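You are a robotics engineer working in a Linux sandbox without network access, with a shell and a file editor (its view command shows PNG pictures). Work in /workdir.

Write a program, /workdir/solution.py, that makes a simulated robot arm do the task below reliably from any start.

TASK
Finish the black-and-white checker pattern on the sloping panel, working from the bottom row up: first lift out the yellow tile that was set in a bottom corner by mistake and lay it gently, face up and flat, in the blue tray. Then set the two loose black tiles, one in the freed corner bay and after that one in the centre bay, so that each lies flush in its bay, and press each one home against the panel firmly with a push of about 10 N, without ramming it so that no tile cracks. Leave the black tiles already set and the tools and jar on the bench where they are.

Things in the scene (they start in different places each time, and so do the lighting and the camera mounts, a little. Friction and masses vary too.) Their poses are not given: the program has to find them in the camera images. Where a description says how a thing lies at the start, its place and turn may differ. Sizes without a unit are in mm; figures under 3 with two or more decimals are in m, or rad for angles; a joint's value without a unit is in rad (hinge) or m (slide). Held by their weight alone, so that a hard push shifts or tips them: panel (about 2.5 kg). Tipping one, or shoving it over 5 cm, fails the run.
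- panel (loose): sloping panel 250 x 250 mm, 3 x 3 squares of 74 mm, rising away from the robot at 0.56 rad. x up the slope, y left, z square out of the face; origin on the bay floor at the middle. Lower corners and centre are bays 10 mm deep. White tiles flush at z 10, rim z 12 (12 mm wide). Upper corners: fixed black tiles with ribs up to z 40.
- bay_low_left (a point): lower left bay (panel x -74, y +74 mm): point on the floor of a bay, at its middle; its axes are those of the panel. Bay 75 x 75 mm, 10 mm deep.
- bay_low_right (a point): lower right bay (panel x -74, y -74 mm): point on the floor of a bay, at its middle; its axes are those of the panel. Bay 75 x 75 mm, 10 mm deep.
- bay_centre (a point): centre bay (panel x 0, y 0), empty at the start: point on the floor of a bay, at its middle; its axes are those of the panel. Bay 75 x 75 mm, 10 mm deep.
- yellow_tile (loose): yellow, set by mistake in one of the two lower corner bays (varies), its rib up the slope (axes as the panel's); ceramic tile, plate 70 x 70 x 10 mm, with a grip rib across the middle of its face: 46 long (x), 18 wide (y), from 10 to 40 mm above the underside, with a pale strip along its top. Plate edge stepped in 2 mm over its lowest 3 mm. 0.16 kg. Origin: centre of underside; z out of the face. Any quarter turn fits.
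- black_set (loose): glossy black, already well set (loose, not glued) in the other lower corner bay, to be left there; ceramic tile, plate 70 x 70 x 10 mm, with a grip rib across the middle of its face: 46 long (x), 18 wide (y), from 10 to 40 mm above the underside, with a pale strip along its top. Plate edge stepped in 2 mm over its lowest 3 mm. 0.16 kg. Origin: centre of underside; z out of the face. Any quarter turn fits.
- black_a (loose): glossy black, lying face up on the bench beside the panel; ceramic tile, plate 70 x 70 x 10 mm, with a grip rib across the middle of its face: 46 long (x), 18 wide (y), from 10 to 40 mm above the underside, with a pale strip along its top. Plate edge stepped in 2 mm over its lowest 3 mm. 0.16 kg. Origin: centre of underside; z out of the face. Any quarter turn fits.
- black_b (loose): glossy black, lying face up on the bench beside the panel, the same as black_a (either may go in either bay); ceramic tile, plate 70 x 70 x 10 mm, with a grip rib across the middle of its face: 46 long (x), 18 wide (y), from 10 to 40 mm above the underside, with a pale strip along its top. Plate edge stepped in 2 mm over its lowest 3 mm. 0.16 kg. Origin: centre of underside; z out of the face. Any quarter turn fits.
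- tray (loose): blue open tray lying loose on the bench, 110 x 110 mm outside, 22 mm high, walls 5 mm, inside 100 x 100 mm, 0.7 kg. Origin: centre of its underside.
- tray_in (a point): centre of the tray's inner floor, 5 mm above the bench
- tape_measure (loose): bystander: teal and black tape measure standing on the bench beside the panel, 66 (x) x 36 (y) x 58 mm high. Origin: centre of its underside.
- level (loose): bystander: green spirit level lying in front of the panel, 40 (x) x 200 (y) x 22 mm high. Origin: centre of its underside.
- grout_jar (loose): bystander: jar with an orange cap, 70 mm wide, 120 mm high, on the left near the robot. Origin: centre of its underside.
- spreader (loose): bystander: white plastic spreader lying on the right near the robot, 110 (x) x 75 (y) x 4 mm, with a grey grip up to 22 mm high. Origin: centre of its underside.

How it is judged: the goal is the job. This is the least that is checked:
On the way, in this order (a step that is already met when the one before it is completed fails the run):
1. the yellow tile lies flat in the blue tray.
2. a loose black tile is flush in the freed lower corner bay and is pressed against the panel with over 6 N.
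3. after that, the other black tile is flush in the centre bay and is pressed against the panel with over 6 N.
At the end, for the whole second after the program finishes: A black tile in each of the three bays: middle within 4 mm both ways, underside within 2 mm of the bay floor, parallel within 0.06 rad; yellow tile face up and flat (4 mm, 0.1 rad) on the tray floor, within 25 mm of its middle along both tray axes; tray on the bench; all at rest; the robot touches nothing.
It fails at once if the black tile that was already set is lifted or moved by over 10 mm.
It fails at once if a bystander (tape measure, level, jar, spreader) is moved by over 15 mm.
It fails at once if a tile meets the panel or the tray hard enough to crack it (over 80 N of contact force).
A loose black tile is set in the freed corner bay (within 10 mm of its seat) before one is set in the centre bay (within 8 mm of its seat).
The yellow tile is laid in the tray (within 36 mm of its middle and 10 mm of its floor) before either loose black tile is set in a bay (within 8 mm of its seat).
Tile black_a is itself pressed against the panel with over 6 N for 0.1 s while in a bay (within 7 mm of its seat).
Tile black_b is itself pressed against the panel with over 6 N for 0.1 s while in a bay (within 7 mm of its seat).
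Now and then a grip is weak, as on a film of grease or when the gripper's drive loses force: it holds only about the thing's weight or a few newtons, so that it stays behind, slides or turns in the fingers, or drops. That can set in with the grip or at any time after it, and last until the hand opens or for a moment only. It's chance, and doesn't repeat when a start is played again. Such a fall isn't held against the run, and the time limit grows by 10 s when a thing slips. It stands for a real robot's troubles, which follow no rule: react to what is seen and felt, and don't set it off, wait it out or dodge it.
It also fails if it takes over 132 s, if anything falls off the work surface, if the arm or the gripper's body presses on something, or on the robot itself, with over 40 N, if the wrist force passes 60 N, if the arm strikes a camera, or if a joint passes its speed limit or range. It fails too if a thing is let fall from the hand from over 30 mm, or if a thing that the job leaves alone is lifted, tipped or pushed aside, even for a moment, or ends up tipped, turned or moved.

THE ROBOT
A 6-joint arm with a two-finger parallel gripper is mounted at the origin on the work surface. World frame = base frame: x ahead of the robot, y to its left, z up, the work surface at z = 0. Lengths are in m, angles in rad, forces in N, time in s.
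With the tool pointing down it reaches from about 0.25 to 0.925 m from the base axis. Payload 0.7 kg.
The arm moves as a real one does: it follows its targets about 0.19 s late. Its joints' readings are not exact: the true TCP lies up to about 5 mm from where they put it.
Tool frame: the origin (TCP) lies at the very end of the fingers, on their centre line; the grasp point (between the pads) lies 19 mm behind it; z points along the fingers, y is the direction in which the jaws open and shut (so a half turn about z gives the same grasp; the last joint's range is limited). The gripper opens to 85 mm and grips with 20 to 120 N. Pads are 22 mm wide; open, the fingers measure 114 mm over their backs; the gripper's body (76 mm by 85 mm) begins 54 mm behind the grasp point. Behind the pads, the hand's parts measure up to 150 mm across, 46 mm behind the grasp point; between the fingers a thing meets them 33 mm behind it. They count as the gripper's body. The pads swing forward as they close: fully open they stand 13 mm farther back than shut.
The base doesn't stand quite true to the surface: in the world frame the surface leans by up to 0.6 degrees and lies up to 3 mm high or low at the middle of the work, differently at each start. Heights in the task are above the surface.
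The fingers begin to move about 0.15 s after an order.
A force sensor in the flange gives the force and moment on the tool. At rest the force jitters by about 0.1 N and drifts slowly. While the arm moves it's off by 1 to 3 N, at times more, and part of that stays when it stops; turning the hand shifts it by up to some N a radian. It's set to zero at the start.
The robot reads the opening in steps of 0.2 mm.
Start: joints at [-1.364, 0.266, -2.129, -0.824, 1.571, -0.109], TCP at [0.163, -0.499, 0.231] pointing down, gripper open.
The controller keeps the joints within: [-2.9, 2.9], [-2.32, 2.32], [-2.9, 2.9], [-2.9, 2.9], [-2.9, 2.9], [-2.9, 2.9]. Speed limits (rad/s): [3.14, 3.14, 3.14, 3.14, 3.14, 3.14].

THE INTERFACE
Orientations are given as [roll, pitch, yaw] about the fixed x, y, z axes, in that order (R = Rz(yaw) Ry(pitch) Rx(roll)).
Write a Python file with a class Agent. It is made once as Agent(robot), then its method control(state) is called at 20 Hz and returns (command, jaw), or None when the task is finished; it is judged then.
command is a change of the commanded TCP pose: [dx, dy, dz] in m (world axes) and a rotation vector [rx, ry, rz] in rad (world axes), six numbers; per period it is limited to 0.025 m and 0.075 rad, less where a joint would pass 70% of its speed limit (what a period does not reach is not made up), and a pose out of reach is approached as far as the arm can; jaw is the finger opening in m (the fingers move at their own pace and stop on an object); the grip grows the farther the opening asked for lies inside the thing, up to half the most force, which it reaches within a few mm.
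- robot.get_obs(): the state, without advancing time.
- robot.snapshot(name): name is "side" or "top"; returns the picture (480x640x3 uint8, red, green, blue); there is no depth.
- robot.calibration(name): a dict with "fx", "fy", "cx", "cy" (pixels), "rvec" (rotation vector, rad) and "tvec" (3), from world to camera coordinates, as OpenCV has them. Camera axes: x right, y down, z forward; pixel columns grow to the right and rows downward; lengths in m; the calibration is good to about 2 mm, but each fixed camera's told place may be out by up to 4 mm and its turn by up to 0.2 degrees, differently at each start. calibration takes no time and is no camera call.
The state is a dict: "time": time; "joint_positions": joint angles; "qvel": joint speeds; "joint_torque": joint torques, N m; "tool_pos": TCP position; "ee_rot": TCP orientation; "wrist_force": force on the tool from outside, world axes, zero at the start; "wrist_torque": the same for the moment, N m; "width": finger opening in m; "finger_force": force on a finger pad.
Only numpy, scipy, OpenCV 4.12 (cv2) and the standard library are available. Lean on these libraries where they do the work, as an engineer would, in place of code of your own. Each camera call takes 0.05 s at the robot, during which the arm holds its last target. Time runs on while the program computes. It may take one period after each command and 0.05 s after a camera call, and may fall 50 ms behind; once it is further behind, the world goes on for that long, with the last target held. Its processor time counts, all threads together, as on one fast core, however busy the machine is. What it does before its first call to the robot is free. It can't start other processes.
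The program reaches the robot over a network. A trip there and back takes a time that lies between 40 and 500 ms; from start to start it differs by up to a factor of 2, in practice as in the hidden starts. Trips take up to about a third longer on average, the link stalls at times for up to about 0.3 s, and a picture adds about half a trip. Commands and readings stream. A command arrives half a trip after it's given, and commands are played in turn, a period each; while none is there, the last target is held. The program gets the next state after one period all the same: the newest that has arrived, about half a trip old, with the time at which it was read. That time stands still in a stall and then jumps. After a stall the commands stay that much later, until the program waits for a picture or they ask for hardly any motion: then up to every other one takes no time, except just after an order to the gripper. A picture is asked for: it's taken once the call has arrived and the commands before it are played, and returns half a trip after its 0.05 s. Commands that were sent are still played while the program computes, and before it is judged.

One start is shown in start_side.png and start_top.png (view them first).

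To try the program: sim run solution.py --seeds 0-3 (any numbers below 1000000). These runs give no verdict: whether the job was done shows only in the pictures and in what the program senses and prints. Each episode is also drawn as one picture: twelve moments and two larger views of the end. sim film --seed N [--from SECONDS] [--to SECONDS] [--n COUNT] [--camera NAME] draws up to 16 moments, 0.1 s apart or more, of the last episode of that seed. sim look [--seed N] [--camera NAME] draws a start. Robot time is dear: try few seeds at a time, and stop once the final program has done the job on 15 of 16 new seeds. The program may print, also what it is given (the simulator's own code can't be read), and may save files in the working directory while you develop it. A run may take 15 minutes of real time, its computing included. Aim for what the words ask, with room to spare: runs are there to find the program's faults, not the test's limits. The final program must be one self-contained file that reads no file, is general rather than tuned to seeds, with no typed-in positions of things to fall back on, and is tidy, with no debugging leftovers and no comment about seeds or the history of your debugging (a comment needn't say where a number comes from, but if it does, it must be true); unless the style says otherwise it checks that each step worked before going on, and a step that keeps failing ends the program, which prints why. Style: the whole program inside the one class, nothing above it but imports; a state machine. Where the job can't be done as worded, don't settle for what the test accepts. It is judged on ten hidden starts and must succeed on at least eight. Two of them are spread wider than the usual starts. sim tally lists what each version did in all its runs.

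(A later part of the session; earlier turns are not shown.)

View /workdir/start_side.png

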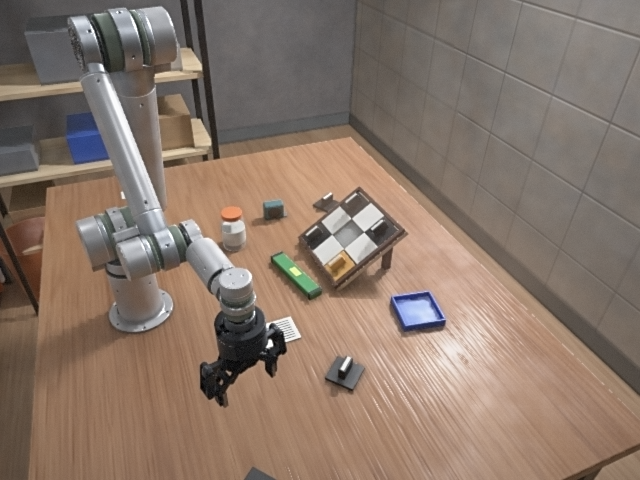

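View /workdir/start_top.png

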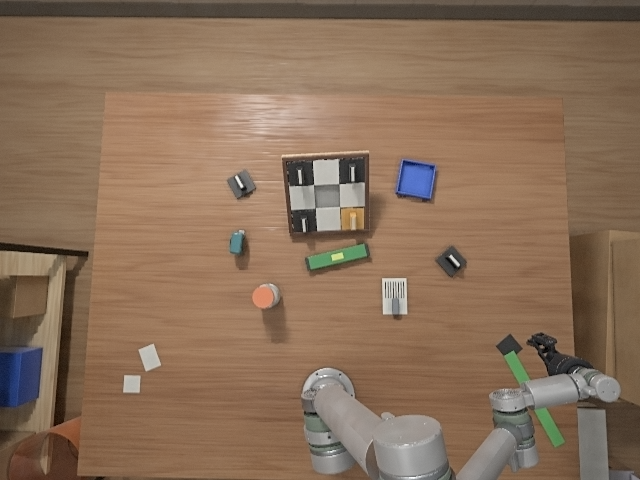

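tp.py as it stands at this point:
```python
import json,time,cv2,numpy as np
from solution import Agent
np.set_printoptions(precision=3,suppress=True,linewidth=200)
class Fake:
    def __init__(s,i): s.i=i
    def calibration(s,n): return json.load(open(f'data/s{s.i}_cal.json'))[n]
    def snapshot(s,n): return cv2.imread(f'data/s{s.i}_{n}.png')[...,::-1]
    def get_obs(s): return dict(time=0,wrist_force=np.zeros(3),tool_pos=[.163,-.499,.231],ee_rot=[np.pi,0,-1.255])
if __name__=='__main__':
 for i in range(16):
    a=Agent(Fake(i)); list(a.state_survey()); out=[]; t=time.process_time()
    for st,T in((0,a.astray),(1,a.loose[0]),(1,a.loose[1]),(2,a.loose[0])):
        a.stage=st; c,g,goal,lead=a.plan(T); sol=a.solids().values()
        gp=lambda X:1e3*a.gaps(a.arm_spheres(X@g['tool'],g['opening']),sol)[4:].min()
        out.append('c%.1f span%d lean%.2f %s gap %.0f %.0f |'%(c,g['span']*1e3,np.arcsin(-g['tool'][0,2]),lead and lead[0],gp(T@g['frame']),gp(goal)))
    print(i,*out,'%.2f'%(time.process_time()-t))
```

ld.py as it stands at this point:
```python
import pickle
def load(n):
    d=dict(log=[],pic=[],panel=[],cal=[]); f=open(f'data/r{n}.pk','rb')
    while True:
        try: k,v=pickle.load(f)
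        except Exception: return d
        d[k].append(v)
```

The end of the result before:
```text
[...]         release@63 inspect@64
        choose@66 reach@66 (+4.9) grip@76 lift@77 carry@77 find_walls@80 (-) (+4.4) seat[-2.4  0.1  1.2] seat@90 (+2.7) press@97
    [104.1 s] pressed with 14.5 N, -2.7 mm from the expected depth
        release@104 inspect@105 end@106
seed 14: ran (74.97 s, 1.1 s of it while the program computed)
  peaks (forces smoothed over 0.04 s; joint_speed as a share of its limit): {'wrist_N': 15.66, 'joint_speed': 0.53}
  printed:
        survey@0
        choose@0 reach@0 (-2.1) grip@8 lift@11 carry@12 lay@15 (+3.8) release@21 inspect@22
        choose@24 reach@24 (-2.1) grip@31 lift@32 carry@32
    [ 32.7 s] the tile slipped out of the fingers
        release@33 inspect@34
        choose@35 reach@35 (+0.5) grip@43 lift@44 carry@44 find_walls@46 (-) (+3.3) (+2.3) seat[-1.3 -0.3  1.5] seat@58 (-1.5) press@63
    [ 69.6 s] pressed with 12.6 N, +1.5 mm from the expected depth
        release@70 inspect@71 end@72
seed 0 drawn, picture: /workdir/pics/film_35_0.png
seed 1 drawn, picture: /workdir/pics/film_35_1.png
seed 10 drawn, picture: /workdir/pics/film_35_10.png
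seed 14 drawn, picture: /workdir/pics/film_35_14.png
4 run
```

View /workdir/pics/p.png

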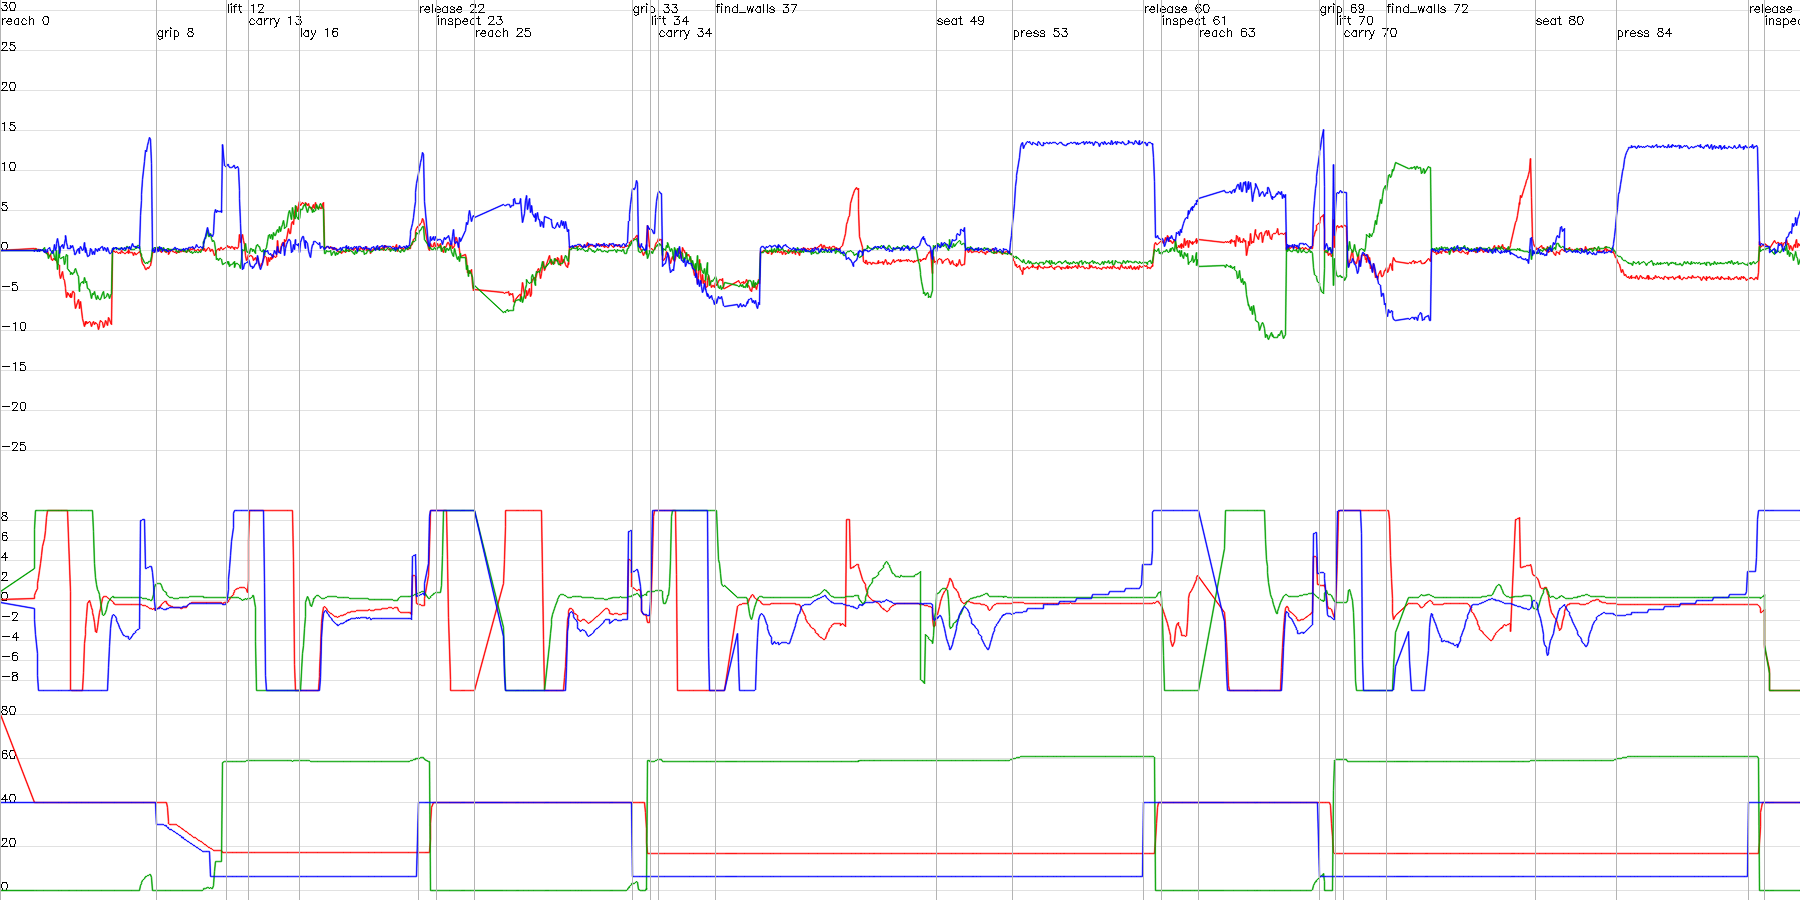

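```bash
cd /workdir; python3 - <<'E'
from tp import *
from ld import load
import pickle
a=Agent(Fake(0)); L=pickle.load(open('data/e1.pk','rb'))
print(np.max([abs(a.joints(a.pose(l[1]['tool_pos'],l[1]['ee_rot']))-l[1]['joint_positions']) for l in L],0))
for l in load(14)['log']:
    if 31.5<l[1]['time']<33: print(l[0],'%.2f'%l[1]['time'],l[1]['tool_pos'],l[1]['wrist_force'],'%.1f %.1f'%(l[1]['width']*1e3,l[1]['finger_force']))
ims=[]
for n in(0,1,10,14):
    for p in load(n)['pic']:
        if p['state']=='find_walls':
            a.__dict__.update(p['vars']); u,v=a.project('side',p['obs']['tool_pos']).astype(int)
            ims.append(cv2.resize(p['pics']['side'][v-40:v+40,u-40:u+40,::-1],(400,400),interpolation=cv2.INTER_CUBIC))
p=load(14)['pic'][2]; ims.append(cv2.resize(p['pics']['top'][130:290,290:450,::-1],(400,400),interpolation=cv2.INTER_CUBIC))
cv2.imwrite('pics/m.png',np.vstack([np.hstack(ims[:4]),np.hstack(ims[4:8])]))
E
```

View /workdir/pics/m.png

```text
[0.001 0.001 0.001 0.001 0.308 0.001]
grip 31.53 [ 0.68  -0.223  0.014] [ 0.142  0.478 -0.493] 39.4 0.0
grip 31.58 [ 0.68  -0.223  0.014] [ 0.107  0.405 -0.346] 32.9 0.0
grip 31.62 [ 0.68  -0.223  0.015] [ 0.03   0.446 -0.11 ] 28.0 0.0
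grip 31.67 [ 0.68  -0.223  0.015] [-0.038  0.418  0.246] 20.5 0.4
grip 31.74 [ 0.68  -0.223  0.015] [ 0.253  0.543 -0.609] 16.7 58.7
grip 31.79 [ 0.68  -0.223  0.015] [ 0.186  0.6   -0.878] 16.7 58.8
grip 31.83 [ 0.68  -0.223  0.015] [ 0.435  0.831 -0.752] 16.7 58.8
lift 31.88 [ 0.68  -0.223  0.015] [ 0.16   0.709 -0.955] 16.7 58.8
lift 31.95 [ 0.68  -0.223  0.015] [ 0.149  0.438 -1.515] 17.1 45.6
lift 31.99 [ 0.68  -0.223  0.015] [ 0.117  0.578 -1.32 ] 17.7 14.5
lift 32.04 [ 0.68  -0.223  0.015] [-0.06   0.521 -0.972] 17.7 10.5
lift 32.09 [ 0.68  -0.223  0.015] [-0.247  0.615 -0.908] 17.7 10.1
lift 32.13 [ 0.68  -0.223  0.015] [-0.129  0.32  -1.027] 17.7 10.0
lift 32.17 [ 0.68  -0.223  0.015] [-0.29   0.603 -0.929] 17.7 10.0
lift 32.23 [ 0.68  -0.223  0.015] [-0.338  0.543 -0.389] 17.7 10.0
carry 32.28 [ 0.681 -0.223  0.015] [0.01  0.182 0.535] 17.7 10.0
carry 32.34 [ 0.681 -0.223  0.015] [-0.054  0.151  0.451] 17.7 10.0
carry 32.40 [ 0.68  -0.223  0.015] [1.18  0.875 0.703] 17.7 10.0
carry 32.44 [ 0.68  -0.223  0.015] [ 0.75   0.498 -1.405] 17.7 9.8
carry 32.48 [ 0.679 -0.223  0.016] [-0.115  0.602 -2.257] 17.7 9.5
carry 32.53 [ 0.678 -0.222  0.02 ] [-0.214  0.114 -2.261] 17.7 8.5
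carry 32.58 [ 0.678 -0.222  0.026] [-0.743  0.619 -1.256] 17.7 6.9
carry 32.63 [ 0.679 -0.223  0.033] [-0.774 -0.534 -0.759] 17.7 4.9
carry 32.67 [ 0.679 -0.223  0.039] [-0.635  0.218 -0.611] 17.5 7.1
release 32.73 [ 0.679 -0.223  0.045] [ 0.054  0.717 -0.164] 11.4 0.0
release 32.78 [ 0.679 -0.223  0.051] [-0.303  0.213 -1.17 ] 6.1 0.0
release 32.83 [ 0.679 -0.223  0.056] [ 0.053  0.179 -1.974] 5.9 0.0
release 32.88 [ 0.678 -0.222  0.063] [ 0.428 -0.066 -1.379] 5.9 0.0
release 32.94 [ 0.676 -0.222  0.074] [ 0.69   0.198 -2.441] 5.9 0.0
release 32.98 [ 0.676 -0.221  0.085] [ 0.847  0.278 -2.177] 5.9 0.0
```

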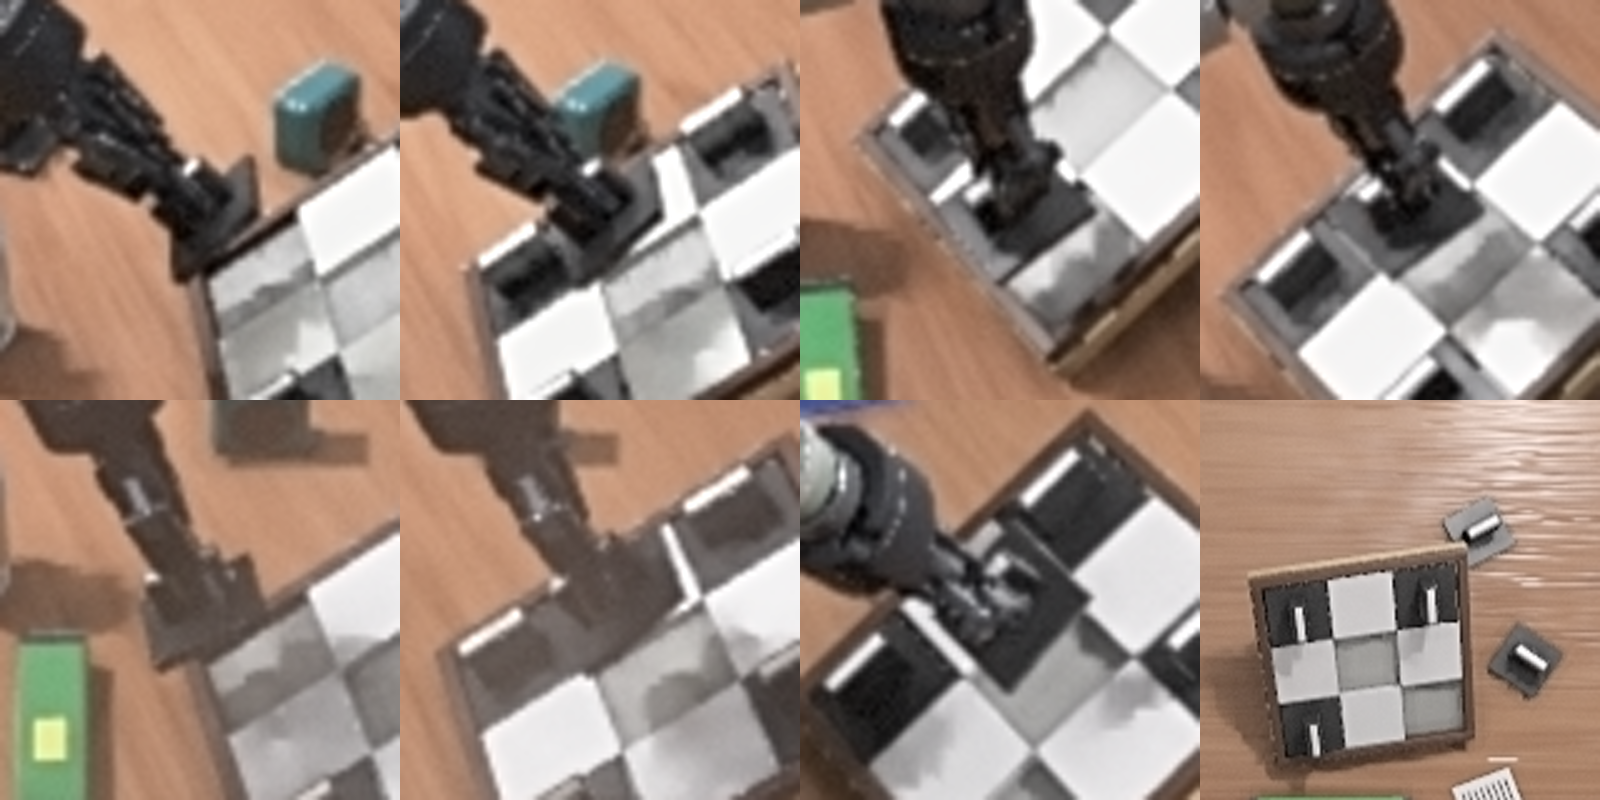

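```bash
cd /workdir; python3 - <<'E'
from ld import load
import numpy as np
np.set_printoptions(precision=1,suppress=True,linewidth=200)
for n in(0,1,10,14):
    d=load(n); L=d['log']; N=d['panel'][0][:3,2]; k=0
    for i in range(1,len(L)):
        if L[i][0]=='grip' and L[i-1][0]!='grip':
            up=N if k==0 else np.array([0,0,1.]); k+=1
            z=lambda j:L[j][1]['tool_pos']@up*1e3
            zt=min(z(j) for j in range(i-25,i+5)); j=next(j for j in range(i,len(L)) if L[j][1]['finger_force']>40)
            print(n,k,'closed above touch %.1f'%(z(j)-zt),'later %.1f'%(z(j+6)-zt),'F %.1f'%((L[j+4][1]['wrist_force']-L[j][4])@up),'ff %.1f w %.1f'%(L[j+40][1]['finger_force'],L[j+40][1]['width']*1e3))
    ff=[l[1]['finger_force'] for l in L if l[0] in('carry','find_walls','seat','lay')]; print('  ff range',min(ff),max(ff))
E
```

```text
0 1 closed above touch 3.8 later 3.8 F 10.7 ff 58.7 w 16.9
0 2 closed above touch 5.6 later 5.6 F 2.3 ff 58.5 w 16.7
0 3 closed above touch 5.6 later 5.7 F 7.6 ff 58.5 w 16.7
  ff range 58.46543848514557 59.714654088020325
1 1 closed above touch 4.0 later 4.0 F 5.8 ff 58.5 w 16.9
1 2 closed above touch 4.8 later 4.8 F 4.7 ff 58.6 w 16.7
1 3 closed above touch 4.5 later 4.6 F 2.1 ff 58.5 w 16.7
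  ff range 58.3978146314621 59.61766719818115
10 1 closed above touch 4.0 later 4.0 F 3.0 ff 58.5 w 16.9
10 2 closed above touch 3.9 later 4.0 F 3.0 ff 58.5 w 16.9
10 3 closed above touch 3.0 later 3.0 F -0.5 ff 58.9 w 16.9
  ff range 58.41845512390137 59.619861245155334
14 1 closed above touch 3.6 later 3.6 F 10.9 ff 58.6 w 16.9
14 2 closed above touch 5.1 later 5.3 F -1.2 ff 0.0 w 40.0
14 3 closed above touch 4.4 later 4.5 F 0.1 ff 58.5 w 16.7
  ff range 4.936159551143646 59.780418276786804
```

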